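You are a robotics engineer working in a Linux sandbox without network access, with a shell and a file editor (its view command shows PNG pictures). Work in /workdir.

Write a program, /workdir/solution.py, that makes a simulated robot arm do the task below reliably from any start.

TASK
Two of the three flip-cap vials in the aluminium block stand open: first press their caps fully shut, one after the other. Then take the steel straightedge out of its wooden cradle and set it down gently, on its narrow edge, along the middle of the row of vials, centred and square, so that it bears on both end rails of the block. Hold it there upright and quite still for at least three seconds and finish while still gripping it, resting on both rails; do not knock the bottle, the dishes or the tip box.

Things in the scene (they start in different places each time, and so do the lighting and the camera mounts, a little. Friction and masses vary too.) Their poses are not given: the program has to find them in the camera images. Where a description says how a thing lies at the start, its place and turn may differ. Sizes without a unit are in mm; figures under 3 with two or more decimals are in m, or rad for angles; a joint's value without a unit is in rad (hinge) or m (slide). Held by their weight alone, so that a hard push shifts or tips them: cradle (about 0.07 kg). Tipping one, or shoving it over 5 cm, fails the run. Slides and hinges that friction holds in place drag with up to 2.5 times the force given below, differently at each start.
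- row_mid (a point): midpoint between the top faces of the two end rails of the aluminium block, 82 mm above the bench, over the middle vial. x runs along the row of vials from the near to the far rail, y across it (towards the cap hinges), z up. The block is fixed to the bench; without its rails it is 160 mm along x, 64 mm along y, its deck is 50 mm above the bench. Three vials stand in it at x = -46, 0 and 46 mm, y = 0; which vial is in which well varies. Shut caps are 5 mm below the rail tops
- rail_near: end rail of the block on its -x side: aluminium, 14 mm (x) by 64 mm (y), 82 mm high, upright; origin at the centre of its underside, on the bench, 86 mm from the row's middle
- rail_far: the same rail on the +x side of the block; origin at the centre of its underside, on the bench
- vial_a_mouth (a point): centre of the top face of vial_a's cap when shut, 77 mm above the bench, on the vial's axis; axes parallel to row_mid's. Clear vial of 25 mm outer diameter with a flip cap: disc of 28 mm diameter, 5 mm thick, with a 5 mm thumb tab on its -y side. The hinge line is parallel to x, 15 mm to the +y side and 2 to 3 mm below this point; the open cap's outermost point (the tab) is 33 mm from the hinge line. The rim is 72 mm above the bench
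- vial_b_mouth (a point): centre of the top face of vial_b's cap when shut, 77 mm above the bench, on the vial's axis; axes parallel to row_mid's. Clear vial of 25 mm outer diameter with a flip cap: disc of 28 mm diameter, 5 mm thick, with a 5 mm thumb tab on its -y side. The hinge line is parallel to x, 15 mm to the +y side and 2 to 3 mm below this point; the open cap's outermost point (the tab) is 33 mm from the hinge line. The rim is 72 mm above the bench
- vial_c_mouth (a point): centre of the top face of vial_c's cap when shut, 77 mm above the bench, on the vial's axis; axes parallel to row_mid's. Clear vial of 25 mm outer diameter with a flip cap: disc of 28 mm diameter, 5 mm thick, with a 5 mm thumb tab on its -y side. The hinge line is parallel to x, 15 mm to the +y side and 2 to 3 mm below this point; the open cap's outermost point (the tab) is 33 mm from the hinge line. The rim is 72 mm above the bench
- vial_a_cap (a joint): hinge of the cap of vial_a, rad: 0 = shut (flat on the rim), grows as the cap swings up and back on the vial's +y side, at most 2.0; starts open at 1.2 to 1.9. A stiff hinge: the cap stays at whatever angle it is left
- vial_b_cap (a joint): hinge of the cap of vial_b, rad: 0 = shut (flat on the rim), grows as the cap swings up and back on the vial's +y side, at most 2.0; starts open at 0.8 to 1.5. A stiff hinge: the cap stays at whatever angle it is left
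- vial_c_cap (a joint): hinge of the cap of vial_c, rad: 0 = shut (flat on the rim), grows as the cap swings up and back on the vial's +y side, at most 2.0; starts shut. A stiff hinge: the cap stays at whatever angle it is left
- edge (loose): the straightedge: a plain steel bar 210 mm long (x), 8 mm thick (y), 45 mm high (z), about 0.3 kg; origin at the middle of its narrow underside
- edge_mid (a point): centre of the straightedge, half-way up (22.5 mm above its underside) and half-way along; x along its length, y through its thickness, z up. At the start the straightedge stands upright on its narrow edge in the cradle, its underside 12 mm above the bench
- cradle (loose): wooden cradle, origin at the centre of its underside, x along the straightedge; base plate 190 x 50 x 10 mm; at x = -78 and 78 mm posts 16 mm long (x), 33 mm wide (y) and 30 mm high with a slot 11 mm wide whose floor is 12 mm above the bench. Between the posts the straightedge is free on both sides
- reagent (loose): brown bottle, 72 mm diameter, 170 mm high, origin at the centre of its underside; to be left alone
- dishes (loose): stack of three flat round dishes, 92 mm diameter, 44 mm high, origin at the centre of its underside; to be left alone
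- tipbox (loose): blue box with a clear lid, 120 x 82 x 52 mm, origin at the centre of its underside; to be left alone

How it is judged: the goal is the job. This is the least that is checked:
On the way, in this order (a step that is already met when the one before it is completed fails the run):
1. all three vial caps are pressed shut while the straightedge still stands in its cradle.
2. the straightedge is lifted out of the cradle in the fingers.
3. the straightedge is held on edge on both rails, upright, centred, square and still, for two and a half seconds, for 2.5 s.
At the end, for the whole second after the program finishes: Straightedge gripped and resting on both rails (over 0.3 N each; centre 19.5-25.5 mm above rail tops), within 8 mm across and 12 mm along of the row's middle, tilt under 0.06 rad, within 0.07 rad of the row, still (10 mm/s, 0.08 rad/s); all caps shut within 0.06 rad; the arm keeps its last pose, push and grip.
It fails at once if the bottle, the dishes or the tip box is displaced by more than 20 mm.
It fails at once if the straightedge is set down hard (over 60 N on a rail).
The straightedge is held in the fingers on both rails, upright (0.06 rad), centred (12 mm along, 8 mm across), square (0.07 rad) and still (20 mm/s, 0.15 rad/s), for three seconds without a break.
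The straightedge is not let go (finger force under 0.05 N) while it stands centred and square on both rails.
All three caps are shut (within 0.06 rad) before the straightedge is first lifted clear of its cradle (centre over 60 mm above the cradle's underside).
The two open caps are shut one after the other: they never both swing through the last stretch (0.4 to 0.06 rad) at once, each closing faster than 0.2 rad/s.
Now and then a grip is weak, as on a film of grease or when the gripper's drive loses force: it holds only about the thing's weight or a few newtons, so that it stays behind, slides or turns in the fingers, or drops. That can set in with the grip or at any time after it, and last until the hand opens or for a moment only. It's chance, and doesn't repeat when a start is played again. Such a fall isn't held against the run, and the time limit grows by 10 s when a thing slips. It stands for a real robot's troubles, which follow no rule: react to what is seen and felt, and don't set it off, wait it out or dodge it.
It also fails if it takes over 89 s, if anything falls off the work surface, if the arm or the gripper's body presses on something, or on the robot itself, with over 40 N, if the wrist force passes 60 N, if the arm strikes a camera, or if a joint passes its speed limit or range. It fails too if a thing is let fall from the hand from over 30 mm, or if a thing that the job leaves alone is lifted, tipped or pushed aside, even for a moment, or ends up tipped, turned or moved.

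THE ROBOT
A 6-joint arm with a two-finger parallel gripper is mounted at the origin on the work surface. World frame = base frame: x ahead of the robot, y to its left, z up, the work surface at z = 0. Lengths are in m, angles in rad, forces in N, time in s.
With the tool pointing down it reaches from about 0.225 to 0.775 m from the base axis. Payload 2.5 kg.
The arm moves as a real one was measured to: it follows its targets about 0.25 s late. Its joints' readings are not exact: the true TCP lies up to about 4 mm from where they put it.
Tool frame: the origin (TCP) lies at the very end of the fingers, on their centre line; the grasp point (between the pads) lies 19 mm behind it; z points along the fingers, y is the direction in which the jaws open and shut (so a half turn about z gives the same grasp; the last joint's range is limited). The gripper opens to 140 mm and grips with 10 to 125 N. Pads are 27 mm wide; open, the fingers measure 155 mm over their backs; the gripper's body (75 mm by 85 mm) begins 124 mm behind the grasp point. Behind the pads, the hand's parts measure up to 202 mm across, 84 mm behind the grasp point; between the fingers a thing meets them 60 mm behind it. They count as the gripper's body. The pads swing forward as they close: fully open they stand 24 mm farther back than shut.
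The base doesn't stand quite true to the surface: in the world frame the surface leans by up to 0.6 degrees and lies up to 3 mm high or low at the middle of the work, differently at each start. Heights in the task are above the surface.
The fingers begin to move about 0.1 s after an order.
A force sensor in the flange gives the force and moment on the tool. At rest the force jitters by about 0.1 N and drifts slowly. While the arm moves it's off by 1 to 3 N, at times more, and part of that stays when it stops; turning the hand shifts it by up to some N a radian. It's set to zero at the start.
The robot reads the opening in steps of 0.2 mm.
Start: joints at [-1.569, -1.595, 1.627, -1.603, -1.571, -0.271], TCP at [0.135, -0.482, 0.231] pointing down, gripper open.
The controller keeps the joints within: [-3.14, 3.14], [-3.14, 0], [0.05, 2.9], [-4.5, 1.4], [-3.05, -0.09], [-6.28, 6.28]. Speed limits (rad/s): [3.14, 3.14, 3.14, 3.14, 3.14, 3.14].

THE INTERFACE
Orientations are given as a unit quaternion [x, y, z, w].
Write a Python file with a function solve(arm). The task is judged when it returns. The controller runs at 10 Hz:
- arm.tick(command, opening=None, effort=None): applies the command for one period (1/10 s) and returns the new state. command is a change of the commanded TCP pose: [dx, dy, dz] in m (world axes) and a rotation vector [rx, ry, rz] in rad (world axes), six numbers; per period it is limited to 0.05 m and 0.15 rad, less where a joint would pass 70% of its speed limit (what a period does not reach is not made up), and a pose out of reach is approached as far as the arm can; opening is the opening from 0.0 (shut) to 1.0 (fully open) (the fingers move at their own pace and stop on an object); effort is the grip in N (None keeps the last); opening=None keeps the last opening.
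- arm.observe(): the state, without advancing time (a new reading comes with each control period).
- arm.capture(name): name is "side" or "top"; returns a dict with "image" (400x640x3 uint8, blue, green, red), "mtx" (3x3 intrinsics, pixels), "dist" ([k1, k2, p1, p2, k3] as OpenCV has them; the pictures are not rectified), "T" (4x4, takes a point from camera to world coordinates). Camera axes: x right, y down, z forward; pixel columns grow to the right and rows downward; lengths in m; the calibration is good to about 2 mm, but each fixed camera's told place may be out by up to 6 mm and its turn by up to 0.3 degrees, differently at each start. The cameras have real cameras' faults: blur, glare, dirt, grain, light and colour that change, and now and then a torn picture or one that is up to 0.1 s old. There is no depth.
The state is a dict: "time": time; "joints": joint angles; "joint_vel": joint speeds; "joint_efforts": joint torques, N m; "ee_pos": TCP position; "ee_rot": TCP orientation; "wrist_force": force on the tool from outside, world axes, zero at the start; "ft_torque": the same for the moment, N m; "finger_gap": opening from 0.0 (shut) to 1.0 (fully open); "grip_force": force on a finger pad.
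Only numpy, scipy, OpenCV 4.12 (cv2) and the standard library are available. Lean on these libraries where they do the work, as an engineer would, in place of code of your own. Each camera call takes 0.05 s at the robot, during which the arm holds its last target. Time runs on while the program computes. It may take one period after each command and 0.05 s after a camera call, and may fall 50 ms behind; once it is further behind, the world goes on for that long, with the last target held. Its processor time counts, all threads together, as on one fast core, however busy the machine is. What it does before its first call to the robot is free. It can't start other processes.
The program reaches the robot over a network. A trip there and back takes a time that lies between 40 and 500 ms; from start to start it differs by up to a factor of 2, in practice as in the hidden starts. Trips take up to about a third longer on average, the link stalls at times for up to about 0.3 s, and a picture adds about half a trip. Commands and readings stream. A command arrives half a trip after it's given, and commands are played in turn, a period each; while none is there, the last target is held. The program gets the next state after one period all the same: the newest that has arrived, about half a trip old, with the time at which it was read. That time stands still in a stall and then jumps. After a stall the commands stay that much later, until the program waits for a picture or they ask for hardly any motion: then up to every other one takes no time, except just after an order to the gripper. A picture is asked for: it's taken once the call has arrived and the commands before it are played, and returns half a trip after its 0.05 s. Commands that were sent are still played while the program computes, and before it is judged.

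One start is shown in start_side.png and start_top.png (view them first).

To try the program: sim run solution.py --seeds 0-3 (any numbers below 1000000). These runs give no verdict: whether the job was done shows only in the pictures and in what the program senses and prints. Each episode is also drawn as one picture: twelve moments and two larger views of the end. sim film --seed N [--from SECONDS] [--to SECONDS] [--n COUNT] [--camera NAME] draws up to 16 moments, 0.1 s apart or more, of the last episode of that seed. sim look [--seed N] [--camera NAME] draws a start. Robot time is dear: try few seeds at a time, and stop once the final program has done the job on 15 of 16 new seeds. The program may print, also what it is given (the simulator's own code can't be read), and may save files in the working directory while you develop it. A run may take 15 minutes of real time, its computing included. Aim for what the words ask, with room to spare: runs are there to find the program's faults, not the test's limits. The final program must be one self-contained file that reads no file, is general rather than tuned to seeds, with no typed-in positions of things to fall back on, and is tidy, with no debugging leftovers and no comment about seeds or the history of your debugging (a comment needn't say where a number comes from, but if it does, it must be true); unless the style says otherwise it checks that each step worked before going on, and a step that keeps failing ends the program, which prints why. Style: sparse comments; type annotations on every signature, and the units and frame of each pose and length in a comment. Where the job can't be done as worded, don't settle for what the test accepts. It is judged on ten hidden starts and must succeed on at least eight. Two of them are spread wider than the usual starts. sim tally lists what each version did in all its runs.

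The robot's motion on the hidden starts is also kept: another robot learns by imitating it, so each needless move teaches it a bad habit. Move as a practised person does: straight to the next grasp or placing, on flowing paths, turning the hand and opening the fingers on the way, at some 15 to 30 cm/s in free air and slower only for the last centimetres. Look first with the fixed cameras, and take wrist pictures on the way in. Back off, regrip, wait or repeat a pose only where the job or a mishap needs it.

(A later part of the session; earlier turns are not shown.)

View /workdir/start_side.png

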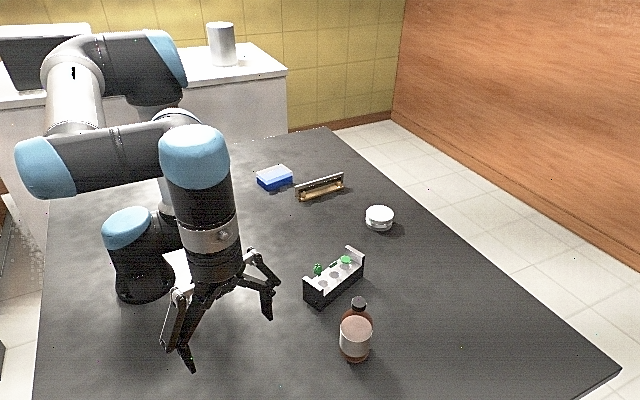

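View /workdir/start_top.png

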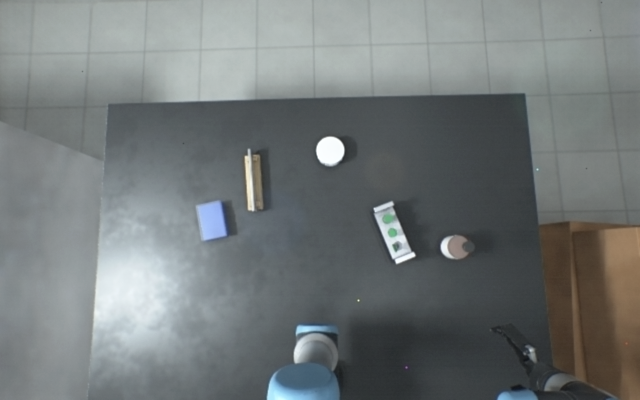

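```bash
cd /workdir; cat > solution.py <<'E'
"""Shut the open vial caps, then hold the straightedge on the block's rails."""
from __future__ import annotations

from dataclasses import dataclass
from itertools import product
from typing import Any, Callable, Sequence

import cv2
import numpy as np
from scipy import ndimage
from scipy.interpolate import BPoly
from scipy.optimize import least_squares, minimize
from scipy.spatial.transform import Rotation

Array = np.ndarray
cv2.setNumThreads(1)

# Sizes in m, in each thing's own frame (origin at the centre of its underside).
RAIL_TOP = 0.082
RAIL_X = 0.086
CAP_TOP = 0.077
WELLS_X = (-0.046, 0.0, 0.046)
HINGE = np.array([0.0, 0.015, 0.0745])
CAP_REACH = 0.033
BAR_HALF = 0.105
BAR_THICK = 0.008
BAR_HEIGHT = 0.045
SLOT_FLOOR = 0.012
BOTTLE_RADIUS = 0.036
BOTTLE_HEIGHT = 0.170

# The hand; lengths in m, tool frame.
FULL_GAP = 0.140
READY_GAP = 0.036
FINGER_THICK = 0.0075
HAND_HALF_SPAN = 0.070
MOMENT_ARM = 0.344  # from the TCP back to the point that moments are read about
GRIP_HEIGHT = 0.009  # m, fingertips above the straightedge's underside, its frame
GRIP_EFFORT = 80.0  # N
STIFFNESS = 14e3  # N/m, of the arm along world z

FAST = 0.28  # m/s
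CAP_FORCE = 15.0  # N
SEAT_FORCE = 15.0  # N, on both rails together
HOLD_TIME = 3.5  # s

EX, EY, UP = np.eye(3)
POINT_DOWN = Rotation.from_rotvec(np.pi * EX)


class Failure(Exception):
    """A step that cannot be completed."""


class Slip(Exception):
    """The straightedge is no longer properly in the fingers."""


@dataclass
class Pose:
    pos: Array  # m, parent frame (the world unless noted)
    rot: Rotation  # own frame to parent frame

    @staticmethod
    def level(x: float, y: float, z: float, yaw: float) -> Pose:
        # x, y, z in m and yaw in rad, world
        return Pose(np.array([x, y, z]), Rotation.from_rotvec(yaw * UP))

    @property
    def yaw(self) -> float:
        # rad, world
        x_axis = self.rot.apply(EX)
        return float(np.arctan2(x_axis[1], x_axis[0]))

    def world(self, points: Any) -> Array:
        # m, own frame to world
        return np.asarray(points) @ self.rot.as_matrix().T + self.pos

    def local(self, points: Any) -> Array:
        # m, world to own frame
        return (np.asarray(points) - self.pos) @ self.rot.as_matrix()

    def moved(self, shift: Any, turn: Any = (0.0, 0.0, 0.0)) -> Pose:
        # shift in m and rotation vector in rad, world axes
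        return Pose(self.pos + shift, Rotation.from_rotvec(turn) * self.rot)

    def inverse(self) -> Pose:
        return Pose(self.local(np.zeros(3)), self.rot.inv())

    def __mul__(self, child: Pose) -> Pose:
        return Pose(self.world(child.pos), self.rot * child.rot)


def wrap(angle: float, period: float) -> float:
    # rad
    return (angle + period / 2) % period - period / 2


# ---------------------------------------------------------------- shapes

class Shape:
    """Edges cut into short strokes, and the boxes that hide them; m, own frame.

    `rims` run anticlockwise round upward faces, which catch the light.
    """

    def __init__(self, rims: list[Any], others: list[Any], boxes: list[Any], centre_height: float) -> None:
        points, lit = [], []
        for index, (a, b) in enumerate(np.asarray(rims + others, float)):
            count = max(1, round(np.linalg.norm(b - a) / 0.022))
            points.append(a + np.outer((np.arange(5 * count) + 0.5) / (5 * count), b - a))
            lit += [index < len(rims)] * count
        self.strokes = np.vstack(points).reshape(-1, 5, 3)
        self.lit = np.array(lit)
        self.boxes = np.asarray(boxes, float) + np.array([[1e-4], [-1e-4]])
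        self.centre = centre_height * UP

    def seen_from(self, eye: Array) -> tuple[Array, Array]:
        # eye in m, own frame
        points = self.strokes[:, :, None, None]
        crossings = (self.boxes - points) / (eye - points + 1e-12)
        enter, leave = crossings.min(-2).max(-1), crossings.max(-2).min(-1)
        seen = (leave > np.maximum(enter, 0.0)).any(-1).sum(-1) < 2
        return self.strokes[seen], self.lit[seen]


# The helpers below take and give lengths in m, in the shape's own frame.
def loop(corners: list[Any]) -> list[Any]:
    return list(zip(corners, corners[1:] + corners[:1]))


def oblong(x0: float, x1: float, half_y: float, z: float) -> list[Any]:
    return loop([(x0, -half_y, z), (x1, -half_y, z), (x1, half_y, z), (x0, half_y, z)])


def ring(radius: float, z: float, sides: int) -> list[Any]:
    return loop([(radius * np.cos(a), radius * np.sin(a), z) for a in np.arange(sides) * 2 * np.pi / sides])


def uprights(half_x: float, half_y: float, low: float, high: float) -> list[Any]:
    return [((x, y, low), (x, y, high)) for x in (-half_x, half_x) for y in (-half_y, half_y)]


def box(x0: float, x1: float, half_y: float, low: float, high: float) -> list[Any]:
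    return [((x0, -half_y, low), (x1, half_y, high))]


def cap_outline(well_x: float, angle: float) -> Array:
    # angle in rad; block frame
    disc = np.array([a for z in (-0.0025, 0.0025) for a, _ in ring(0.014, z, 20)]) - HINGE[1] * EY
    return Rotation.from_rotvec(-angle * EX).apply(disc) + HINGE + well_x * EX


BAR_PLAN = (-BAR_HALF, BAR_HALF, BAR_THICK / 2)
BLOCK = Shape(
    oblong(-0.093, -0.079, 0.032, RAIL_TOP) + oblong(0.079, 0.093, 0.032, RAIL_TOP)
    + oblong(-0.079, 0.079, 0.032, 0.05),
    oblong(-0.093, 0.093, 0.032, 0.0) + uprights(0.093, 0.032, 0.0, RAIL_TOP)
    + uprights(0.079, 0.032, 0.05, RAIL_TOP),
    box(-0.093, -0.079, 0.032, 0.0, RAIL_TOP) + box(0.079, 0.093, 0.032, 0.0, RAIL_TOP)
    + box(-0.093, 0.093, 0.032, 0.0, 0.05), 0.06)
LOADED_CRADLE = Shape(
    oblong(-0.095, 0.095, 0.025, 0.01) + oblong(*BAR_PLAN, SLOT_FLOOR + BAR_HEIGHT),
    uprights(BAR_HALF, BAR_THICK / 2, SLOT_FLOOR, SLOT_FLOOR + BAR_HEIGHT),
    box(-0.095, 0.095, 0.025, 0.0, 0.01) + box(*BAR_PLAN, SLOT_FLOOR, SLOT_FLOOR + BAR_HEIGHT), 0.04)
HELD_BAR = Shape(
    oblong(*BAR_PLAN, BAR_HEIGHT),
    oblong(*BAR_PLAN, 0.0) + uprights(BAR_HALF, BAR_THICK / 2, 0.0, BAR_HEIGHT),
    box(*BAR_PLAN, 0.0, BAR_HEIGHT) + box(-0.015, 0.015, 0.013, GRIP_HEIGHT, 0.09)
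    + box(-0.02, 0.02, 0.05, 0.09, 0.2), 0.035)
BOTTLE = Shape([], ring(BOTTLE_RADIUS, 0.085, 14) + ring(BOTTLE_RADIUS, 0.025, 14) + ring(0.017, BOTTLE_HEIGHT, 8),
               box(-0.025, 0.025, 0.025, 0.0, 0.12), 0.07)
CAP_ANGLES = np.linspace(0.0, 2.0, 21)  # rad
CAP_OUTLINES = np.array([[cap_outline(x, angle) for angle in CAP_ANGLES] for x in WELLS_X])
AJAR = CAP_ANGLES > 0.75


# ---------------------------------------------------------------- vision

def sample(image: Array, pixels: Array) -> Array:
    grid = pixels.reshape(len(pixels), -1, 2).astype(np.float32)
    values = cv2.remap(image, grid, None, cv2.INTER_CUBIC, borderMode=cv2.BORDER_REPLICATE)
    return values.reshape(pixels.shape[:-1] + image.shape[2:])


class View:
    """One picture with its camera's told calibration."""

    def __init__(self, name: str, shot: dict[str, Any]) -> None:
        self.name = name
        self.mtx = np.asarray(shot["mtx"], float)
        self.dist = np.asarray(shot["dist"], float)
        to_world = np.asarray(shot["T"], float)
        self.pose = Pose(to_world[:3, 3], Rotation.from_matrix(to_world[:3, :3]))
        self.image = cv2.GaussianBlur(np.asarray(shot["image"], np.float32), (0, 0), 0.6)
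        self.slopes = [cv2.Scharr(self.image, -1, *order, scale=1 / 32) for order in ((1, 0), (0, 1))]
        blue, green, self.red = cv2.split(self.image)
        self.green = (green - np.maximum(self.red, blue)) / np.sqrt(green + 20)
        self.warm = (self.red - blue) / np.sqrt(green + 20)

    def project(self, points: Array) -> Array:
        # m, world, to pixels
        local = self.pose.local(points.reshape(-1, 3))
        pixels = cv2.projectPoints(local, np.zeros(3), np.zeros(3), self.mtx, self.dist)[0]
        return pixels.reshape(*points.shape[:-1], 2)

    def on_plane(self, pixel: Array, point: Array, normal: Array = UP) -> Array:
        """Where a pixel's ray meets the plane through `point`; m, world."""
        ray = cv2.undistortPoints(np.reshape(pixel, (1, 1, 2)).astype(float), self.mtx, self.dist)
        ray = self.pose.rot.apply([*ray.ravel(), 1.0])
        return self.pose.pos + ray * ((point - self.pose.pos) @ normal) / (ray @ normal)

    def match(self, strokes: Array, lit: Array) -> Array:
        """How well strokes (..., strokes, points, 2), in pixels, lie on the picture's edges."""
        along = strokes[..., -1, :] - strokes[..., 0, :]
        along = along / np.maximum(np.linalg.norm(along, axis=-1, keepdims=True), 2.0)
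        du, dv = (sample(slope, strokes).mean(-2) for slope in self.slopes)
        step = du * along[..., 1:] - dv * along[..., :1]
        dark_side_up = lit & (step.sum(-1) < 0) & (self.name == "side")
        return (np.log1p(np.linalg.norm(step, axis=-1) / 12) * np.where(dark_side_up, 0.3, 1.0)).mean(-1)


@dataclass
class Sighting:
    view: View
    shape: Shape
    pose: Pose  # m, the world as this camera's calibration has it
    score: float

    @property
    def centre(self) -> Array:
        # m, same frame as the pose
        return self.pose.world(self.shape.centre)


def refine(view: View, shape: Shape, guess: Pose, normal: Array = UP) -> Sighting:
    """Sub-pixel fit, sliding and turning in the plane with this normal (world)."""
    strokes, lit = shape.seen_from(guess.local(view.pose.pos))
    across = np.cross(normal, guess.rot.apply(EX))
    plane = np.array([np.cross(across, normal), across])

    def posed(step: Array) -> Pose:
        # step: two shifts in mm and a turn in 0.01 rad, within the plane
        return guess.moved(step[:2] @ plane / 1e3, step[2] / 100 * normal)

    def cost(step: Array) -> float:
        return -float(view.match(view.project(posed(step).world(strokes)), lit))

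    simplex = np.vstack([np.zeros(3), 2 * np.eye(3)]) - 0.5
    best = minimize(cost, np.zeros(3), method="Nelder-Mead",
                    options={"initial_simplex": simplex, "xatol": 0.1, "fatol": 1e-3, "maxfev": 100})
    return Sighting(view, shape, posed(best.x), -best.fun)


def scan(view: View, shape: Shape, guess: Pose, reach: int, turns: Sequence[float],
         normal: Array = UP) -> Sighting:
    """Best whole-pixel fit within `reach` pixels and the given turns (rad) about the normal (world)."""
    strokes, lit = shape.seen_from(guess.local(view.pose.pos))
    shifts = np.array(list(product(range(-reach, reach + 1), repeat=2)), float)
    found = []
    for turn in turns:
        pose = guess.moved(0.0, turn * normal)
        scores = view.match(view.project(pose.world(strokes[:, ::2])) + shifts[:, None, None], lit)
        found.append((scores.max(), shifts[scores.argmax()], pose))
    score, shift, pose = max(found, key=lambda item: item[0])
    centre = pose.world(shape.centre)
    return Sighting(view, shape, pose.moved(view.on_plane(view.project(centre) + shift, centre, normal) - centre), score)


def fit(view: View, shape: Shape, guess: Pose, reach: int, turns: Sequence[float] = (-0.03, 0.0, 0.03),
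        normal: Array = UP) -> Sighting:
    return refine(view, shape, scan(view, shape, guess, reach, turns, normal).pose, normal)


def in_reach(x: Any, y: Any) -> Any:
    # m, world
    return (x > 0.1) & (np.hypot(x, y) > 0.25) & (np.hypot(x, y) < 0.85)


def light_oblongs(top: View, count: int) -> list[Pose]:
    """Places where a light oblong of about the block's or the cradle's size stands out."""
    cell, size, height = 0.004, 440, 0.03  # map cell in m, cells a side, map plane in m (world z)
    axis = (np.arange(size) - (size - 1) / 2) * cell
    coarse = axis.reshape(-1, 8).mean(1)
    nodes = np.stack(np.broadcast_arrays(coarse[None], coarse[:, None], height), -1)
    plan = cv2.GaussianBlur(sample(top.red, cv2.resize(top.project(nodes), (size, size))), (0, 0), 1.0)
    yaws = np.arange(-90.0, 90.0, 6.0)  # degrees, world
    maps = []
    for yaw in yaws:
        turn = cv2.getRotationMatrix2D(((size - 1) / 2,) * 2, yaw, 1.0)
        turned = cv2.warpAffine(plan, turn, (size, size))
        sides = []
        for order, window, half, direction in (((0, 1), (41, 1), 7, 0), ((1, 0), (3, 11), 24, 1)):
            slope = cv2.Sobel(turned, -1, *order, scale=1 / 8)
            rise = cv2.blur(slope / (np.abs(slope) + 4), window)
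            sides += [np.roll(rise, half, direction), -np.roll(rise, -half, direction)]
        score = sum(sides) + sides[0] + sides[1] + 2 * np.min(sides, 0)
        maps.append(cv2.warpAffine(score, turn, (size, size), flags=cv2.WARP_INVERSE_MAP | cv2.INTER_LINEAR))
    best = np.max(maps, 0) * in_reach(axis[None], axis[:, None])
    rows, cols = np.nonzero((best == ndimage.maximum_filter(best, 15)) & (best > 0))
    order = np.argsort(-best[rows, cols])[:count]
    return [Pose.level(axis[c], axis[r], height, np.radians(yaws[np.argmax([m[r, c] for m in maps])]))
            for r, c in zip(rows[order], cols[order])]


def block_from_caps(side: View) -> list[Pose]:
    """The block pose that best explains the greenest spot; serves when glare blinds the top camera."""
    spots = cv2.GaussianBlur(side.green, (0, 0), 2.0) - np.maximum(cv2.blur(side.green, (31, 31)), 0)
    rows, cols = np.nonzero((spots == ndimage.maximum_filter(spots, 9)) & (spots > 0.4))
    for index in np.argsort(-spots[rows, cols]):
        x, y, _ = side.on_plane(np.array([cols[index], rows[index]]), 0.088 * UP)
        if in_reach(x, y):
            rows_through = [Pose.level(x, y, 0.0, yaw) * Pose.level(-well, 0.0, 0.0, 0.0)
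                            for yaw in np.arange(-1.5, 1.55, 0.1) for well in WELLS_X]
            return [max((scan(side, BLOCK, pose, 4, [0.0]) for pose in rows_through), key=lambda s: s.score).pose]
    return []


def tint(seen: Sighting, colour: Array, height: float, share: float) -> float:
    """How far the colour over a thing exceeds that around it; height in m, own frame."""
    grid = np.array(list(product(np.linspace(-0.07, 0.07, 29), np.linspace(-1, 1, 9), [height])))
    inside, around = (sample(colour, seen.view.project(seen.pose.world(grid * scale)))
                      for scale in ([1, 0.02, 1], [1.6, 0.08, 1]))
    return float(np.quantile(inside, 1 - share) - np.median(around))


def find_oblong(top: View, side: View, shape: Shape, places: Sequence[Pose],
                hue: Callable[[Sighting], float]) -> tuple[float, list[Sighting]]:
    """Merit and sightings (top, side) of the place that fits the shape and its colour best."""
    found = []
    for place in places:
        above = fit(top, shape, place, 4, (-0.05, 0.0, 0.05))
        pair = [above, fit(side, shape, above.pose, 6, (-0.05, 0.0, 0.05))]
        found.append((sum(s.score for s in pair) * np.clip(sum(map(hue, pair)) / 2, 0.1, 1.0), pair))
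    return max(found, key=lambda item: item[0], default=(0.0, []))


def find_bottle(top: View, side: View) -> Array | None:
    """Centre of the bottle's underside; m, world."""
    grey = cv2.GaussianBlur(top.red, (0, 0), 0.8).astype(np.uint8)
    circles = cv2.HoughCircles(grey, cv2.HOUGH_GRADIENT, 1, 12, param1=50, param2=8, minRadius=9, maxRadius=14)
    places = [] if circles is None else [top.on_plane(c[:2], 0.055 * UP) for c in circles[0]]
    found = []
    for x, y, _ in [p for p in places if in_reach(p[0], p[1])][:14]:
        above = scan(top, BOTTLE, Pose.level(x, y, 0.0, 0.0), 7, [0.0])
        beside = scan(side, BOTTLE, above.pose, 5, [0.0])
        shoulder = sample(side.warm, side.project(beside.pose.world(np.outer([0.09, 0.11, 0.125], UP))))
        found.append((above.score + beside.score + 0.1 * np.clip(shoulder.mean(), 0, 4), above.pose.pos))
    merit, place = max(found, key=lambda item: item[0], default=(0.0, None))
    return place if merit > 1.8 else None


def cap_evidence(view: View, block: Pose) -> Array:
    """Green area less other area, in pixels, under each well's cap at each of CAP_ANGLES."""
    outlines = view.project(block.world(CAP_OUTLINES))
    low, high = outlines.reshape(-1, 2).min(0) - 2, outlines.reshape(-1, 2).max(0) + 2
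    zoom = 4
    grid = np.stack(np.meshgrid(*(np.arange(a, b, 1 / zoom) for a, b in zip(low, high))), -1)
    green = sample(view.green, grid)
    green -= np.median(green)
    vote = np.clip(green / max(0.6 * np.quantile(green, 0.98), 0.4), 0, 1) - 0.4
    evidence = np.zeros(outlines.shape[:2])
    for index in np.ndindex(evidence.shape):
        hull = cv2.convexHull(np.round((outlines[index] - low) * zoom).astype(np.int32))
        mask = cv2.fillConvexPoly(np.zeros(vote.shape, np.uint8), hull, 1)
        evidence[index] = vote[mask > 0].sum() / zoom ** 2
    return evidence


def find_block_and_cradle(top: View, side: View) -> tuple[list[Sighting], list[Sighting]]:
    def greenness(seen: Sighting) -> float:
        return tint(seen, seen.view.green, 0.085, 0.06)

    def woodiness(seen: Sighting) -> float:
        return tint(seen, seen.view.warm, 0.01, 0.3)

    def lowered(height: float) -> list[Pose]:
        # height in m, own frame, of the outline that the top camera sees
        return [Pose(top.on_plane(top.project(p.pos), height * UP) - height * UP, p.rot) for p in oblongs]

    oblongs = light_oblongs(top, 4)
    merit, block = find_oblong(top, side, BLOCK, lowered(0.06), greenness)
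    if merit < 2.7:
        places = [s.pose for s in block[:1]] + block_from_caps(side)
        merit, block = find_oblong(top, side, BLOCK, places, greenness)
    if merit < 1.2:
        return [], []
    elsewhere = [p for p in lowered(0.01) if np.linalg.norm(p.pos - block[0].pose.pos) > 0.06]
    merit, cradle = find_oblong(top, side, LOADED_CRADLE, elsewhere, woodiness)
    return block, cradle if merit > 1.2 else []


def doubt(pair: Sequence[Sighting]) -> float:
    """Below 1 if both cameras see the thing clearly and agree on it."""
    if not pair:
        return np.inf
    top, side = pair
    return max(np.linalg.norm(top.centre - side.centre) / 0.022,
               abs(wrap(top.pose.yaw - side.pose.yaw, np.pi)) / 0.035, 1.0 / min(top.score, side.score))


def mean_yaw(pair: Sequence[Sighting]) -> float:
    # rad, world
    return float(np.average([s.pose.yaw for s in pair], weights=[s.score ** 3 for s in pair]))


class Survey:
    """Joint estimate of the things' places, the bench plane and both cameras' errors.

    Everything is in m and rad, in the world frame as the arm's own readings have it.
    """

    CAMERA = {"top": slice(0, 6), "side": slice(6, 12)}  # shift, turn
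    ARM, BENCH, BLOCK, CRADLE = slice(12, 15), slice(15, 18), slice(18, 20), slice(20, 22)
    SPREAD = np.array(([0.0035] * 3 + [0.0028] * 3) * 2 + [0.0015] * 3 + [0.002, 0.005, 0.005] + [0.1] * 4)

    def __init__(self, block: Sequence[Sighting], cradle: Sequence[Sighting]) -> None:
        self.prior = np.r_[np.zeros(18), block[0].pose.pos[:2], cradle[0].pose.pos[:2]]
        self.best = self.prior
        self.middle = (block[0].pose.pos[:2] + cradle[0].pose.pos[:2]) / 2
        self.block_yaw, self.cradle_yaw = mean_yaw(block), mean_yaw(cradle)
        self.terms: list[Callable[[Array], Array]] = []
        for thing, pair in ((self.BLOCK, block), (self.CRADLE, cradle)):
            for seen in pair:
                self.add_sighting(seen, lambda q, at=thing, up=seen.shape.centre: self.foot(q, at) + up)
        self.solve()

    def foot(self, q: Array, thing: slice) -> Array:
        height = q[self.ARM][2] + q[self.BENCH] @ np.r_[1.0, q[thing] - self.middle]
        return np.r_[q[thing], height]

    def as_seen(self, q: Array, view: View, point: Array) -> Array:
        error = q[self.CAMERA[view.name]]
        return point - q[self.ARM] + error[:3] + np.cross(error[3:], point - view.pose.pos)

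    def add_sighting(self, seen: Sighting, centre: Callable[[Array], Array]) -> None:
        pixel = seen.view.project(seen.centre)
        noise = 0.25 * max(1.0, 1.3 / seen.score) ** 2  # pixels
        self.terms.append(lambda q: (seen.view.project(self.as_seen(q, seen.view, centre(q))) - pixel) / noise)

    def add_bench_height(self, thing: slice, height: float) -> None:
        self.terms.append(lambda q: (self.foot(q, thing)[2:] - height) / 0.0005)

    def solve(self) -> None:
        def residuals(scaled: Array) -> Array:
            return np.concatenate([scaled] + [term(self.prior + scaled * self.SPREAD) for term in self.terms])

        self.best = self.prior + self.SPREAD * least_squares(residuals, np.ones(22), max_nfev=3).x

    @property
    def block(self) -> Pose:
        return Pose.level(*self.foot(self.best, self.BLOCK), self.block_yaw)

    @property
    def cradle(self) -> Pose:
        return Pose.level(*self.foot(self.best, self.CRADLE), self.cradle_yaw)

    def camera_error(self, view: View, point: Array) -> Array:
        return self.as_seen(self.best, view, point) - point


# ---------------------------------------------------------------- motion

@dataclass
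class Waypoint:
    pose: Pose  # TCP, m, world
    speed: float = FAST  # m/s, on the leg that ends here
    blend: float = 0.03  # m along each leg over which this corner is rounded


def plan(start: Pose, waypoints: Sequence[Waypoint]) -> list[Pose]:
    """One TCP pose (m, world) per control period along a rounded, speed-limited path."""
    lever, accel = 0.2, 0.8  # m of path per rad of turn; m/s^2
    nodes = np.array([np.r_[p.pos, lever * (p.rot * start.rot.inv()).as_rotvec()]
                      for p in [start] + [w.pose for w in waypoints]])
    legs = np.diff(nodes, axis=0)
    lengths = np.linalg.norm(legs, axis=1) + 1e-9
    share = np.linspace(0, 1, 25)[1:]
    points, limits = [nodes[0]], [0.0]
    for i, way in enumerate(waypoints):
        last = i + 1 == len(waypoints)
        corner = nodes[i + 1]
        entry = corner if last else corner - legs[i] * min(way.blend / lengths[i], 0.49)
        points += list(points[-1] + np.outer(share, entry - points[-1]))
        limits += [way.speed] * len(share)
        if not last:
            leave = corner + legs[i + 1] * min(way.blend / lengths[i + 1], 0.49)
            points += list(BPoly(np.array([entry, corner, leave])[:, None], [0, 1])(share))
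            limits += list(way.speed + share * (waypoints[i + 1].speed - way.speed))
    path, speed = np.array(points), np.array(limits)
    steps = np.linalg.norm(np.diff(path, axis=0), axis=1) + 1e-9
    bend = np.linalg.norm(np.diff(np.diff(path, axis=0) / steps[:, None], axis=0), axis=1) / steps[1:]
    speed[1:-1] = np.minimum(speed[1:-1], np.sqrt(accel / (bend + 1e-6)))
    speed[-1] = 0.0
    for i in range(len(steps)):
        speed[i + 1] = min(speed[i + 1], np.sqrt(speed[i] ** 2 + 2 * accel * steps[i]))
    for i in reversed(range(len(steps))):
        speed[i] = min(speed[i], np.sqrt(speed[i + 1] ** 2 + 2 * accel * steps[i]))
    times = np.r_[0.0, np.cumsum(2 * steps / (speed[1:] + speed[:-1]))]
    ticks = np.linspace(0, times[-1], int(np.ceil(times[-1] / 0.1)) + 1)[1:]
    rows = np.column_stack([np.interp(ticks, times, column) for column in path.T])
    return [Pose(row[:3], Rotation.from_rotvec(row[3:] / lever) * start.rot) for row in rows]


class Robot:
    def __init__(self, arm: Any) -> None:
        self.arm = arm
        self.state = arm.observe()
        self.target = self.tcp  # commanded TCP pose, m, world
        self.order: dict[str, float] = {}
        self.holding = False

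    @property
    def tcp(self) -> Pose:
        # measured, m, world
        return Pose(np.array(self.state["ee_pos"]), Rotation.from_quat(self.state["ee_rot"]))

    @property
    def wrench(self) -> Array:
        # N and N m, world axes
        return np.r_[self.state["wrist_force"], self.state["ft_torque"]]

    @property
    def gap(self) -> float:
        # m, along tool y
        return self.state["finger_gap"] * FULL_GAP

    def look(self, name: str) -> View:
        view = View(name, self.arm.capture(name))
        self.state = self.arm.observe()
        return view

    def fingers(self, gap: float, effort: float = GRIP_EFFORT) -> None:
        """Order a gap (m, along tool y) and a grip (N); sent with the next step."""
        self.order = {"opening": gap / FULL_GAP, "effort": effort}

    def step(self, pose: Pose) -> None:
        # pose: TCP, m, world
        change = np.r_[pose.pos - self.target.pos, (pose.rot * self.target.rot.inv()).as_rotvec()]
        self.state = self.arm.tick(change, **self.order)
        self.target, self.order = pose, {}
        if self.holding and self.gap < 0.35 * BAR_THICK:
            raise Slip("the straightedge left the fingers")

    def wait(self, periods: int) -> Array:
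        """Hold the pose; gives the mean wrench."""
        wrenches = []
        for _ in range(periods):
            self.step(self.target)
            wrenches.append(self.wrench)
        return np.mean(wrenches, 0)

    def arrive(self, within: float) -> None:
        # within: m, world
        for _ in range(12):
            if np.linalg.norm(self.tcp.pos - self.target.pos) < within:
                return
            self.step(self.target)

    def move(self, waypoints: Sequence[Waypoint], force_limit: float = 30.0) -> bool:
        """Follow a path; stops where it is and gives False if it meets `force_limit` (N)."""
        recent = [self.wrench[:3]]
        for pose in plan(self.target, waypoints):
            self.step(pose)
            if np.linalg.norm(self.wrench[:3] - np.median(recent[-15:], 0)) > force_limit:
                self.step(self.tcp)
                return False
            recent.append(self.wrench[:3])
        return True

    def touch_down(self, free: Array, force: float, lowest: float) -> tuple[float, Array] | None:
        """Sink until the upward force exceeds the `free` wrench's by `force` (N).

        The target never leads the measured height by much, which bounds the force even when the
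        link stalls. Gives the TCP's height at contact and the wrench just before it, or None if
        the TCP gets down to `lowest`; heights in m, world z.
        """
        lead, pace = 0.0022, 0.0008  # m; m per period
        before = [free]
        for _ in range(120):
            height = self.tcp.pos[2]
            push = self.wrench[2] - free[2]
            if push > force:
                return height, np.median(before[-7:], 0)
            if height < lowest:
                break
            if push < 1.5:
                before.append(self.wrench)
            self.step(self.target.moved(np.clip(height - lead - self.target.pos[2], -pace, 0.0) * UP))
        return None


# ---------------------------------------------------------------- the job

class Job:
    def __init__(self, arm: Any) -> None:
        self.robot = Robot(arm)
        self.block_seen, self.cradle_seen, self.bottle = self.look_around()
        self.survey = Survey(self.block_seen, self.cradle_seen)
        self.cap_height: float | None = None  # TCP on a shut cap, m, world z
        self.grip = Pose.level(0.0, 0.0, 0.0, 0.0)  # straightedge, m, tool frame

    def look_around(self) -> tuple[list[Sighting], list[Sighting], Array]:
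        blocks, cradles, bottle = [], [], None
        for _ in range(4):
            top, side = self.robot.look("top"), self.robot.look("side")
            block, cradle = find_block_and_cradle(top, side)
            blocks.append(block)
            cradles.append(cradle)
            block, cradle = min(blocks, key=doubt), min(cradles, key=doubt)
            bottle = find_bottle(top, side) if bottle is None else bottle
            if max(doubt(block), doubt(cradle)) < 1 and bottle is not None:
                break
        if max(doubt(block), doubt(cradle)) > 3 or bottle is None:
            raise Failure("cannot make out the block, the cradle and the bottle in both cameras")
        return block, cradle, bottle

    def clearance(self, hand: Pose, bar: Pose | None = None) -> float:
        """Level distance (m) from the bottle to the hand and the straightedge (poses in the world)."""
        line = np.linspace(-1, 1, 15)[:, None]
        parts = [(hand.world(line * (HAND_HALF_SPAN - 0.02) * EY), 0.025)]
        if bar is not None:
            parts.append((bar.world(line * BAR_HALF * EX), BAR_THICK))
        return min(np.linalg.norm((p - self.bottle)[:, :2], axis=1).min() - r for p, r in parts) - BOTTLE_RADIUS

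    def crossing(self, start: Pose, end: Pose, blend: float) -> list[Waypoint]:
        """The way between two raised TCP poses (m, world): straight, or over the bottle if that is in it."""
        poses = plan(start, [Waypoint(end, 0.15)])
        room = np.array([self.clearance(p, p * self.grip if self.robot.holding else None) for p in poses])
        safe = BOTTLE_HEIGHT + 0.045  # m, world z
        tight = [p for p, r in zip(poses, room) if r < min(0.04, room[0] - 0.004, room[-1] - 0.004)]
        over = [p.moved((safe - p.pos[2]) * UP) for p in tight[:1] + tight[1:][-1:] if p.pos[2] < safe]
        return [Waypoint(p) for p in over] + [Waypoint(end, blend=blend)]

    def rise_and_cross(self, height: float, end: Pose, blend: float) -> list[Waypoint]:
        """Straight up to `height` (m, world z) if below it, then across to the TCP pose `end`."""
        here = self.robot.target
        if here.pos[2] > height - 0.005:
            return self.crossing(here, end, blend)
        raised = here.moved((height - here.pos[2]) * UP)
        return [Waypoint(raised, 0.2)] + self.crossing(raised, end, blend)

    # ------------------------------------------------------------ caps

    def open_caps(self) -> list[tuple[int, float]]:
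        """Well and angle (rad) of the two caps that look most open, the one nearer the cradle last."""
        evidence = sum(cap_evidence(s.view, s.pose) for s in self.block_seen)
        wells = np.argsort(evidence[:, 0] - evidence[:, AJAR].max(1))[:2]
        block, cradle = self.survey.block, self.survey.cradle
        wells = sorted(wells, key=lambda w: -np.linalg.norm(block.world(WELLS_X[w] * EX) - cradle.pos))
        return [(int(w), float(CAP_ANGLES[AJAR][evidence[w, AJAR].argmax()])) for w in wells]

    def caps_still_open(self) -> list[tuple[int, float]]:
        """Well and angle (rad) of every cap that a camera sees open and neither sees shut."""
        views = np.array([cap_evidence(self.robot.look(s.view.name), s.pose) for s in self.block_seen])
        ajar = views[:, :, AJAR].max(2)
        looks_open = ((ajar > 8) & (ajar > views[:, :, 0] + 10)).any(0)
        looks_shut = ((views[:, :, 0] > 8) & (views[:, :, 0] > ajar + 5)).any(0)
        return [(int(w), float(CAP_ANGLES[-1])) for w in np.flatnonzero(looks_open & ~looks_shut)]

    def over_well(self, well: int, y: float, z: float) -> Pose:
        # y, z in m, block frame; gives the TCP pose in the world
        return self.survey.block * Pose(np.array([WELLS_X[well], y, z]), POINT_DOWN)

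    def shut_cap(self, well: int, angle: float, previous: int | None) -> bool:
        """Tip the cap (open by `angle`, rad) over from behind with the shut fingers and press it home."""
        robot = self.robot
        # m, block frame
        behind = HINGE[1] + CAP_REACH * max(-np.cos(min(angle + 0.35, 2.0)), 0.0) + FINGER_THICK + 0.014
        sweep, press_y = 0.094, -0.005
        near = CAP_TOP + (0.006 if self.cap_height is None else 0.0015)
        robot.fingers(0.0)
        if previous is None:
            above = self.over_well(well, behind, 0.14)
            way = self.rise_and_cross(above.pos[2], above, 0.02)
        else:
            way = [Waypoint(self.over_well(previous, press_y, sweep), 0.15),
                   Waypoint(self.over_well(previous, behind + 0.004, sweep), 0.15, 0.015)]
        way += [Waypoint(self.over_well(well, behind, sweep), 0.15, 0.010),
                Waypoint(self.over_well(well, 0.003, sweep), 0.07, 0.008),
                Waypoint(self.over_well(well, press_y, near), 0.03)]
        wrenches = []
        for pose in plan(robot.target, way):
            robot.step(pose)
            if self.survey.block.local(robot.tcp.pos)[1] > behind - 0.012 or not wrenches:
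                wrenches.append(robot.wrench)
            elif len(wrenches) > 3 and np.linalg.norm((robot.wrench - wrenches[-1])[:3]) > 35:
                robot.step(robot.tcp.moved(0.004 * UP))
                return False
        expected = self.survey.block.pos[2] + CAP_TOP  # m, world z
        touch = robot.touch_down(np.median(wrenches[-5:], 0), CAP_FORCE, expected - 0.010)
        if touch is None or abs(touch[0] - expected) > (0.010 if self.cap_height is None else 0.002):
            return False
        if self.cap_height is None:
            self.cap_height = touch[0]
            robot.step(robot.target.moved(0.002 * UP))
            self.survey.add_bench_height(Survey.BLOCK, touch[0] - CAP_TOP)
            self.survey.solve()
        print(f"cap in well {well} pressed home at z = {touch[0] * 1e3:.1f} mm")
        return True

    def shut_caps(self, caps: Sequence[tuple[int, float]]) -> None:
        previous = None
        for well, angle in caps:
            if not (self.shut_cap(well, angle, previous) or self.shut_cap(well, CAP_ANGLES[-1], None)):
                raise Failure(f"the cap in well {well} does not come to rest on its rim")
            previous = well

    # ------------------------------------------------------------ straightedge

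    @property
    def seat(self) -> Pose:
        # the straightedge on the rails, m, world
        return self.survey.block.moved(RAIL_TOP * UP)

    def reach_for(self, bar: Pose) -> None:
        """Straddle the upright straightedge (m, world), as near its middle as the bottle allows."""
        def hold(along: float) -> Pose:
            # TCP, m, straightedge frame
            return Pose(np.array([along, 0.0, GRIP_HEIGHT]), POINT_DOWN)

        def merit(along: float) -> float:
            return min(self.clearance(bar * hold(along)), self.clearance(self.seat * hold(along)), 0.012) - 0.02 * abs(along)

        seat_yaw = self.seat.yaw
        bar = Pose.level(*bar.pos, seat_yaw + wrap(bar.yaw - seat_yaw, np.pi))
        in_bar = hold(max(np.linspace(-0.045, 0.045, 19), key=merit))
        self.grip, grasp = in_bar.inverse(), bar * in_bar
        height = max(self.seat.pos[2] + 0.035, grasp.pos[2] + 0.07)  # m, world z
        above = grasp.moved((height - grasp.pos[2]) * UP)
        poses = plan(self.robot.target, self.rise_and_cross(height, above, 0.03) + [Waypoint(grasp, 0.12)])
        free = self.robot.wrench
        for index, pose in enumerate(poses):
            if index == 4:
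                self.robot.fingers(READY_GAP)
            self.robot.step(pose)
            if self.robot.tcp.pos[2] > bar.pos[2] + BAR_HEIGHT + 0.01:
                free = self.robot.wrench
            elif index > 6 and self.robot.wrench[2] - free[2] > 10:
                self.robot.step(self.robot.tcp.moved(0.01 * UP))
                raise Slip("the fingers came down on something")
        self.robot.arrive(0.012)

    def close_on_bar(self) -> None:
        robot = self.robot
        robot.arrive(0.0015)
        robot.fingers(0.0)
        for _ in range(15):
            robot.wait(1)
            if robot.gap < 1.3 * BAR_THICK and robot.state["grip_force"] > 0.3:
                robot.holding = True
                return
        raise Slip("the fingers did not close on the straightedge")

    def carry(self) -> None:
        """Lift the straightedge and bring it to just above the rails."""
        hand = self.seat * self.grip.inverse()
        above = hand.moved(0.04 * UP)
        way = self.rise_and_cross(above.pos[2], above, 0.03) + [Waypoint(hand.moved(0.018 * UP), 0.1)]
        if not self.robot.move(way, 14.0):
            raise Slip("the straightedge ran into something")
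        self.robot.arrive(0.004)

    def sight_held_bar(self) -> tuple[Sighting, bool]:
        """The held straightedge in the side camera, and whether it has shifted in the fingers."""
        for _ in range(3):
            side = self.robot.look("side")
            bar = self.robot.tcp * self.grip
            bar = bar.moved(self.survey.camera_error(side, bar.pos))
            firm = fit(side, HELD_BAR, bar, 2)
            loose = fit(side, HELD_BAR, bar.moved(-0.012 * UP), 6, np.linspace(-0.4, 0.4, 21), bar.rot.apply(EY))
            shifted = loose.score > 1.15 * firm.score
            seen = loose if shifted else firm
            print("DBG held", firm.score, loose.score, bar.local(firm.pose.pos), firm.pose.yaw - bar.yaw, bar.local(loose.pose.pos), (bar.rot.inv() * loose.pose.rot).as_rotvec())
            if seen.score > 0.6:
                return seen, shifted
        raise Slip("the straightedge is not seen in the fingers")

    def aim(self, grasp: Pose) -> None:
        """Correct the survey and the grip from a picture of the straightedge over the rails.

        `grasp` is the TCP pose (m, world) at which it was taken from the cradle.
        """
        seen, shifted = self.sight_held_bar()
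        survey, hand = self.survey, self.robot.tcp
        if shifted:
            self.grip = hand.inverse() * seen.pose.moved(-survey.camera_error(seen.view, seen.pose.pos))
            return

        def in_hand(q: Array) -> Array:
            # m, tool frame; the jaws centre it along y
            return grasp.local(survey.foot(q, Survey.CRADLE) + SLOT_FLOOR * UP) * [1, 0, 1]

        survey.add_sighting(seen, lambda q: hand.world(in_hand(q)) + HELD_BAR.centre)
        survey.solve()
        self.grip = Pose(in_hand(survey.best), self.grip.rot)

    def rail_loads(self, wrench: Array) -> tuple[float, float]:
        """Total load on the rails (N) and its moment about the row's y axis at its middle (N m)."""
        lever = self.seat.pos - self.robot.tcp.world(-MOMENT_ARM * UP)  # m, world
        moment = wrench[3:] - np.cross(lever, wrench[:3])
        return float(wrench[2]), float(moment @ self.seat.rot.apply(EY))

    def set_down(self, hand: Pose, margin: float) -> Array:
        """Lower onto the rails and even out their loads; gives the wrench with the straightedge hanging.

        `hand` is the expected TCP pose (m, world); the last `margin` (m) above it is felt for.
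        """
        robot = self.robot
        free = robot.wrench
        robot.move([Waypoint(hand.moved(margin * UP), 0.04)], 6.0)
        touch = robot.touch_down(free, 3.5, hand.pos[2] - 0.010)
        if touch is None:
            raise Slip("the rails were not felt")
        height, free = touch
        print("DBG touch", (height - hand.pos[2]) * 1e3)
        robot.step(robot.target.moved((height - 0.6 * SEAT_FORCE / STIFFNESS - robot.target.pos[2]) * UP))
        robot.wait(3)
        settled = 0
        for _ in range(50):
            load, moment = self.rail_loads(robot.wrench - free)
            print("DBG load", round(load, 1), round(moment, 2))
            good = abs(load - SEAT_FORCE) < 0.3 * SEAT_FORCE and abs(moment) < 0.4 * RAIL_X * load
            settled = settled + 1 if good else 0
            if settled == 3:
                return free
            sink = np.clip(0.2 * (SEAT_FORCE - load) / STIFFNESS, -3e-4, robot.target.pos[2] - height + 0.004)
            robot.step(robot.target.moved(-sink * UP, 0.0012 * moment * self.seat.rot.apply(EY)))
        raise Failure("the straightedge does not come to bear on both rails")

    def seating_error(self) -> tuple[Array, float]:
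        """Offset (m, block frame) and turn (rad) of the resting straightedge from the row's middle."""
        seat = self.block_seen[1].pose.moved(RAIL_TOP * UP)
        poses = [fit(self.robot.look("side"), HELD_BAR, seat, 3).pose for _ in range(3)]
        return np.median([seat.local(p.pos) for p in poses], 0), float(np.median([p.yaw for p in poses]) - seat.yaw)

    def place(self) -> Array:
        """Seat the straightedge centred and square; gives the wrench with it hanging."""
        free = self.set_down(self.seat * self.grip.inverse(), 0.006)
        for nudges in range(4):
            offset, turn = self.seating_error()
            print(f"seated {offset[0] * 1e3:.1f} mm along, {offset[1] * 1e3:.1f} mm across, turned {turn:.3f} rad")
            slack = 1.0 + 0.25 * nudges
            if abs(offset[0]) < 0.006 * slack and abs(offset[1]) < 0.0035 * slack and abs(turn) < 0.035 * slack:
                return free
            hand = Pose(self.robot.tcp.pos, self.robot.target.rot)
            self.robot.move([Waypoint(hand.moved(0.003 * UP), 0.03)])
            self.robot.arrive(0.0015)
            free = self.set_down(hand.moved(-self.seat.rot.apply(offset), -turn * UP), 0.002)
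        raise Failure("the straightedge cannot be centred on the row")

    def hold(self, free: Array) -> None:
        load, moment = self.rail_loads(self.robot.wait(round(HOLD_TIME * 10)) - free)
        near, far = load / 2 + moment / (2 * RAIL_X), load / 2 - moment / (2 * RAIL_X)
        print(f"held with {near:.1f} N on the near rail and {far:.1f} N on the far rail")

    def run(self) -> None:
        caps = self.open_caps()
        print("DBG caps", caps, self.survey.block.pos, self.survey.block_yaw, self.survey.cradle.pos, self.survey.cradle_yaw, self.bottle)
        for _ in range(3):
            self.shut_caps(caps)
            self.reach_for(self.survey.cradle.moved(SLOT_FLOOR * UP))
            caps = self.caps_still_open()
            if not caps:
                break
        else:
            raise Failure("a cap stays open")
        self.close_on_bar()
        grasp = self.robot.tcp
        self.carry()
        self.aim(grasp)
        self.hold(self.place())


def solve(arm: Any) -> None:
    try:
        Job(arm).run()
    except (Failure, Slip) as reason:
        print(f"stopped: {reason}")
E
cat > tv.py <<'E'
import pickle,time,sys
from solution import *
np.set_printoptions(precision=3,suppress=True,linewidth=200)
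def crop(s,Z=4,S=84):
    v,shape,p=s.view,s.shape,s.pose
    c=np.round(v.project(p.world(shape.centre)))+.5
    im=cv2.resize(cv2.getRectSubPix(v.image.astype(np.uint8),(S,S),tuple(c)),None,fx=Z,fy=Z,interpolation=cv2.INTER_CUBIC)
    for q in v.project(p.world(shape.seen_from(p.local(v.pose.pos))[0].reshape(-1,3)))[::2]:
        cv2.circle(im,tuple(np.round((q-c+S/2)*Z-.5).astype(int)),1,(0,0,255),-1)
    return im
if __name__=='__main__':
  for i in range(12):
    d=pickle.load(open(f'data/s{i}.pkl','rb'))
    for k in range(3):
        t=time.process_time()
        top,side=View('top',d['top'][k]),View('side',d['side'][k])
        b,c=find_block_and_cradle(top,side); bo=find_bottle(top,side); t1=time.process_time()
        if not(b and c): print(i,'fail'); continue
        S=Survey(b,c); t2=time.process_time()
        e=sum(cap_evidence(s.view,s.pose) for s in b)
        print(i,S.block.pos*1e3//1,*[f'{((p[1].centre-p[0].centre)[:2]*1e3).round(1)} {p[1].pose.yaw-p[0].pose.yaw:.3f} {p[0].score:.2f} {p[1].score:.2f} d{doubt(p):.1f} |' for p in(b,c)],bo,(e[:,0]-e[:,AJAR].max(1)).round(),f'{t1-t:.2f} {t2-t1:.2f}')
E
python3 tv.py
```

```text
0 [539. 257.  -1.] [-6.  -3.8] -0.003 1.30 1.71 d0.8 | [-4.1 -4.4] -0.000 1.92 2.10 d0.5 | [ 0.423 -0.417  0.   ] [ 34. -79. -31.] 0.51 0.03
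0 [539. 257.  -1.] [-6.1 -3.7] -0.002 1.30 1.71 d0.8 | [-4.1 -4.4] -0.001 1.92 2.10 d0.5 | [ 0.423 -0.417  0.   ] [ 33. -79. -31.] 0.46 0.02
0 [539. 257.  -1.] [-6.1 -3.8] -0.001 1.30 1.71 d0.8 | [-4.1 -4.4] -0.000 1.92 2.10 d0.5 | [ 0.423 -0.417  0.   ] [ 33. -78. -31.] 0.54 0.03
1 [ 549. -116.   -1.] [ -0.4 -11.2] -0.001 1.60 1.67 d0.6 | [ -0.3 -16.1] 0.001 1.66 1.97 d0.7 | [ 0.448 -0.437  0.   ] [-59. -18.  23.] 0.51 0.02
1 [ 549. -116.   -1.] [ -0.5 -11.3] 0.001 1.60 1.67 d0.6 | [ -0.3 -16.1] 0.000 1.66 2.00 d0.7 | [ 0.448 -0.437  0.   ] [-59. -17.  23.] 0.48 0.03
1 [ 549. -116.   -1.] [ -0.3 -11.3] 0.001 1.60 1.67 d0.6 | [ -0.6 -16. ] 0.001 1.66 2.00 d0.7 | [ 0.448 -0.437  0.   ] [-60. -17.  23.] 0.63 0.03
2 [596. 128.   0.] [4.6 3.8] -0.002 1.55 2.01 d0.6 | [4.3 0.2] -0.005 1.43 2.04 d0.7 | [ 0.427 -0.401  0.   ] [-30. -74.  31.] 0.65 0.03
2 [596. 128.   0.] [4.4 3.8] -0.004 1.56 2.03 d0.6 | [4.3 0.4] -0.005 1.44 2.04 d0.7 | [ 0.427 -0.401  0.   ] [-33. -71.  30.] 0.69 0.03
2 [596. 128.   0.] [4.5 3.8] -0.002 1.56 2.00 d0.6 | [4.4 0.2] -0.006 1.41 2.05 d0.7 | [ 0.427 -0.401  0.   ] [-28. -79.  30.] 0.54 0.02
3 [ 518. -119.    0.] [ 1.7 -1.8] 0.007 1.73 1.96 d0.6 | [ 1.8 -5.6] 0.025 1.53 1.84 d0.7 | [ 0.415 -0.45   0.   ] [-70.  32. -24.] 0.44 0.02
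3 [ 517. -119.    0.] [ 2.3 -1.8] 0.005 1.73 1.96 d0.6 | [ 1.6 -5.5] 0.026 1.53 1.84 d0.8 | [ 0.415 -0.45   0.   ] [-70.  32. -24.] 0.45 0.02
3 [ 517. -119.    0.] [ 2.3 -1.7] 0.002 1.72 1.96 d0.6 | [ 1.6 -5.5] 0.027 1.53 1.84 d0.8 | [ 0.415 -0.45   0.   ] [-71.  32. -24.] 0.45 0.02
4 [638.  67.  -1.] [ 2.9 -3.4] 0.002 1.68 1.81 d0.6 | [ 6.  -2.7] -0.000 1.50 2.02 d0.7 | [ 0.402 -0.419  0.   ] [ 30. -54. -24.] 0.41 0.02
4 [638.  66.  -1.] [ 3.  -3.3] -0.001 1.70 1.84 d0.6 | [ 6.3 -3.1] 0.001 1.48 2.00 d0.7 | [ 0.402 -0.419  0.   ] [ 32. -53. -25.] 0.44 0.02
4 [638.  66.  -1.] [ 3. -3.] 0.001 1.70 1.82 d0.6 | [ 6.3 -3. ] 0.003 1.48 1.98 d0.7 | [ 0.402 -0.419  0.   ] [ 30. -54. -27.] 0.57 0.03
5 [ 602. -180.   -1.] [-3.9 -1.5] -0.016 1.67 1.52 d0.7 | [-2.2  0.2] 0.006 1.47 1.58 d0.7 | [ 0.431 -0.418  0.   ] [-52.  -6. -54.] 0.56 0.03
5 [ 602. -180.   -1.] [-3.7 -1.4] -0.015 1.67 1.52 d0.7 | [-2.7  0.3] 0.011 1.47 1.59 d0.7 | [ 0.431 -0.418  0.   ] [-52.  -5. -55.] 0.62 0.03
5 [ 602. -180.   -1.] [-3.7 -1.5] -0.015 1.67 1.53 d0.7 | [-2.1  0.2] 0.008 1.47 1.58 d0.7 | [ 0.431 -0.418  0.   ] [-52.  -5. -55.] 0.58 0.02
6 [497. 237.   0.] [4.2 9.4] -0.015 1.54 1.57 d0.6 | [3.8 9.6] -0.008 1.62 1.73 d0.6 | [ 0.35  -0.401  0.   ] [-17. -69.  29.] 0.57 0.03
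6 [497. 237.   0.] [4.3 9.2] -0.020 1.52 1.57 d0.7 | [3.7 9.5] -0.009 1.62 1.73 d0.6 | [ 0.35  -0.402  0.   ] [-19. -71.  29.] 0.59 0.02
6 [497. 237.   0.] [4.4 9.3] -0.017 1.51 1.60 d0.7 | [4.1 9.5] -0.010 1.62 1.66 d0.6 | [ 0.35  -0.401  0.   ] [-19. -70.  29.] 0.59 0.03
7 [547. -67.   0.] [-4.6  6. ] 0.004 1.74 1.82 d0.6 | [-2.6  6.1] 0.014 1.61 1.92 d0.6 | [ 0.407 -0.376  0.   ] [-69.  24. -24.] 0.58 0.03
7 [547. -67.   0.] [-4.7  6. ] 0.004 1.74 1.81 d0.6 | [-2.5  6.2] 0.014 1.61 1.92 d0.6 | [ 0.407 -0.376  0.   ] [-69.  25. -24.] 0.55 0.02
7 [547. -67.   0.] [-4.7  6. ] 0.004 1.74 1.77 d0.6 | [-2.7  6.1] 0.015 1.61 1.90 d0.6 | [ 0.407 -0.376  0.   ] [-70.  24. -25.] 0.46 0.02
8 [519. 198.  -1.] [ -1.  -10.4] -0.010 1.63 1.51 d0.7 | [-0.5 -5.6] -0.004 1.59 1.66 d0.6 | [ 0.378 -0.433  0.   ] [ -6. -72.  29.] 0.40 0.02
8 [519. 198.  -1.] [ -1.  -10.3] -0.012 1.63 1.50 d0.7 | [-0.4 -5.7] -0.002 1.60 1.65 d0.6 | [ 0.378 -0.433  0.   ] [ -7. -72.  29.] 0.44 0.02
8 [519. 198.  -1.] [ -1.2 -10.6] -0.012 1.64 1.48 d0.7 | [-0.4 -5.7] -0.003 1.60 1.63 d0.6 | [0.466 0.176 0.   ] [ -8. -73.  29.] 0.45 0.02
9 [ 513. -230.    0.] [-12.1   0.7] 0.001 1.56 1.73 d0.6 | [-14.5  -2.5] 0.003 1.42 1.73 d0.7 | [ 0.459 -0.459  0.   ] [-28. -57.  32.] 0.47 0.02
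9 [ 512. -230.   -1.] [-11.8   0.6] -0.005 1.56 1.73 d0.6 | [-12.8  -1.6] 0.009 1.41 1.71 d0.7 | [ 0.459 -0.459  0.   ] [-29. -57.  31.] 0.44 0.02
9 [ 513. -230.   -1.] [-11.9   0.8] 0.000 1.55 1.73 d0.6 | [-13.2  -1.7] 0.010 1.42 1.71 d0.7 | [ 0.459 -0.459  0.   ] [-29. -57.  32.] 0.48 0.02
10 [551. 198.   0.] [3.4 8.9] 0.005 1.54 1.93 d0.6 | [5.2 5.7] -0.001 1.88 2.05 d0.5 | [ 0.38  -0.404  0.   ] [ 29. -53. -45.] 0.50 0.02
10 [551. 198.   0.] [3.7 9.1] 0.007 1.54 1.89 d0.7 | [5.  5.8] -0.002 1.88 2.05 d0.5 | [ 0.38  -0.404  0.   ] [ 26. -53. -46.] 0.50 0.03
10 [551. 198.   0.] [3.2 8.9] 0.007 1.54 1.98 d0.6 | [5.  5.8] -0.002 1.88 2.05 d0.5 | [ 0.38  -0.404  0.   ] [ 28. -52. -43.] 0.49 0.02
11 [522. 219.  -1.] [3.7 0.1] 0.052 0.65 1.33 d1.5 | [8.6 3.6] 0.002 1.28 1.78 d0.8 | [ 0.371 -0.451  0.   ] [ 15. -33. -50.] 0.67 0.02
11 [522. 218.  -1.] [3.5 0.2] 0.054 0.63 1.32 d1.6 | [8.7 3.6] 0.003 1.28 1.75 d0.8 | [ 0.371 -0.451  0.   ] [ 13. -34. -50.] 0.69 0.03
11 [523. 220.  -1.] [ 3.3 -2. ] 0.037 0.90 1.20 d1.1 | [7.4 3.7] 0.008 1.32 1.98 d0.8 | [ 0.371 -0.451  0.   ] [ 15. -25. -53.] 0.67 0.02
```

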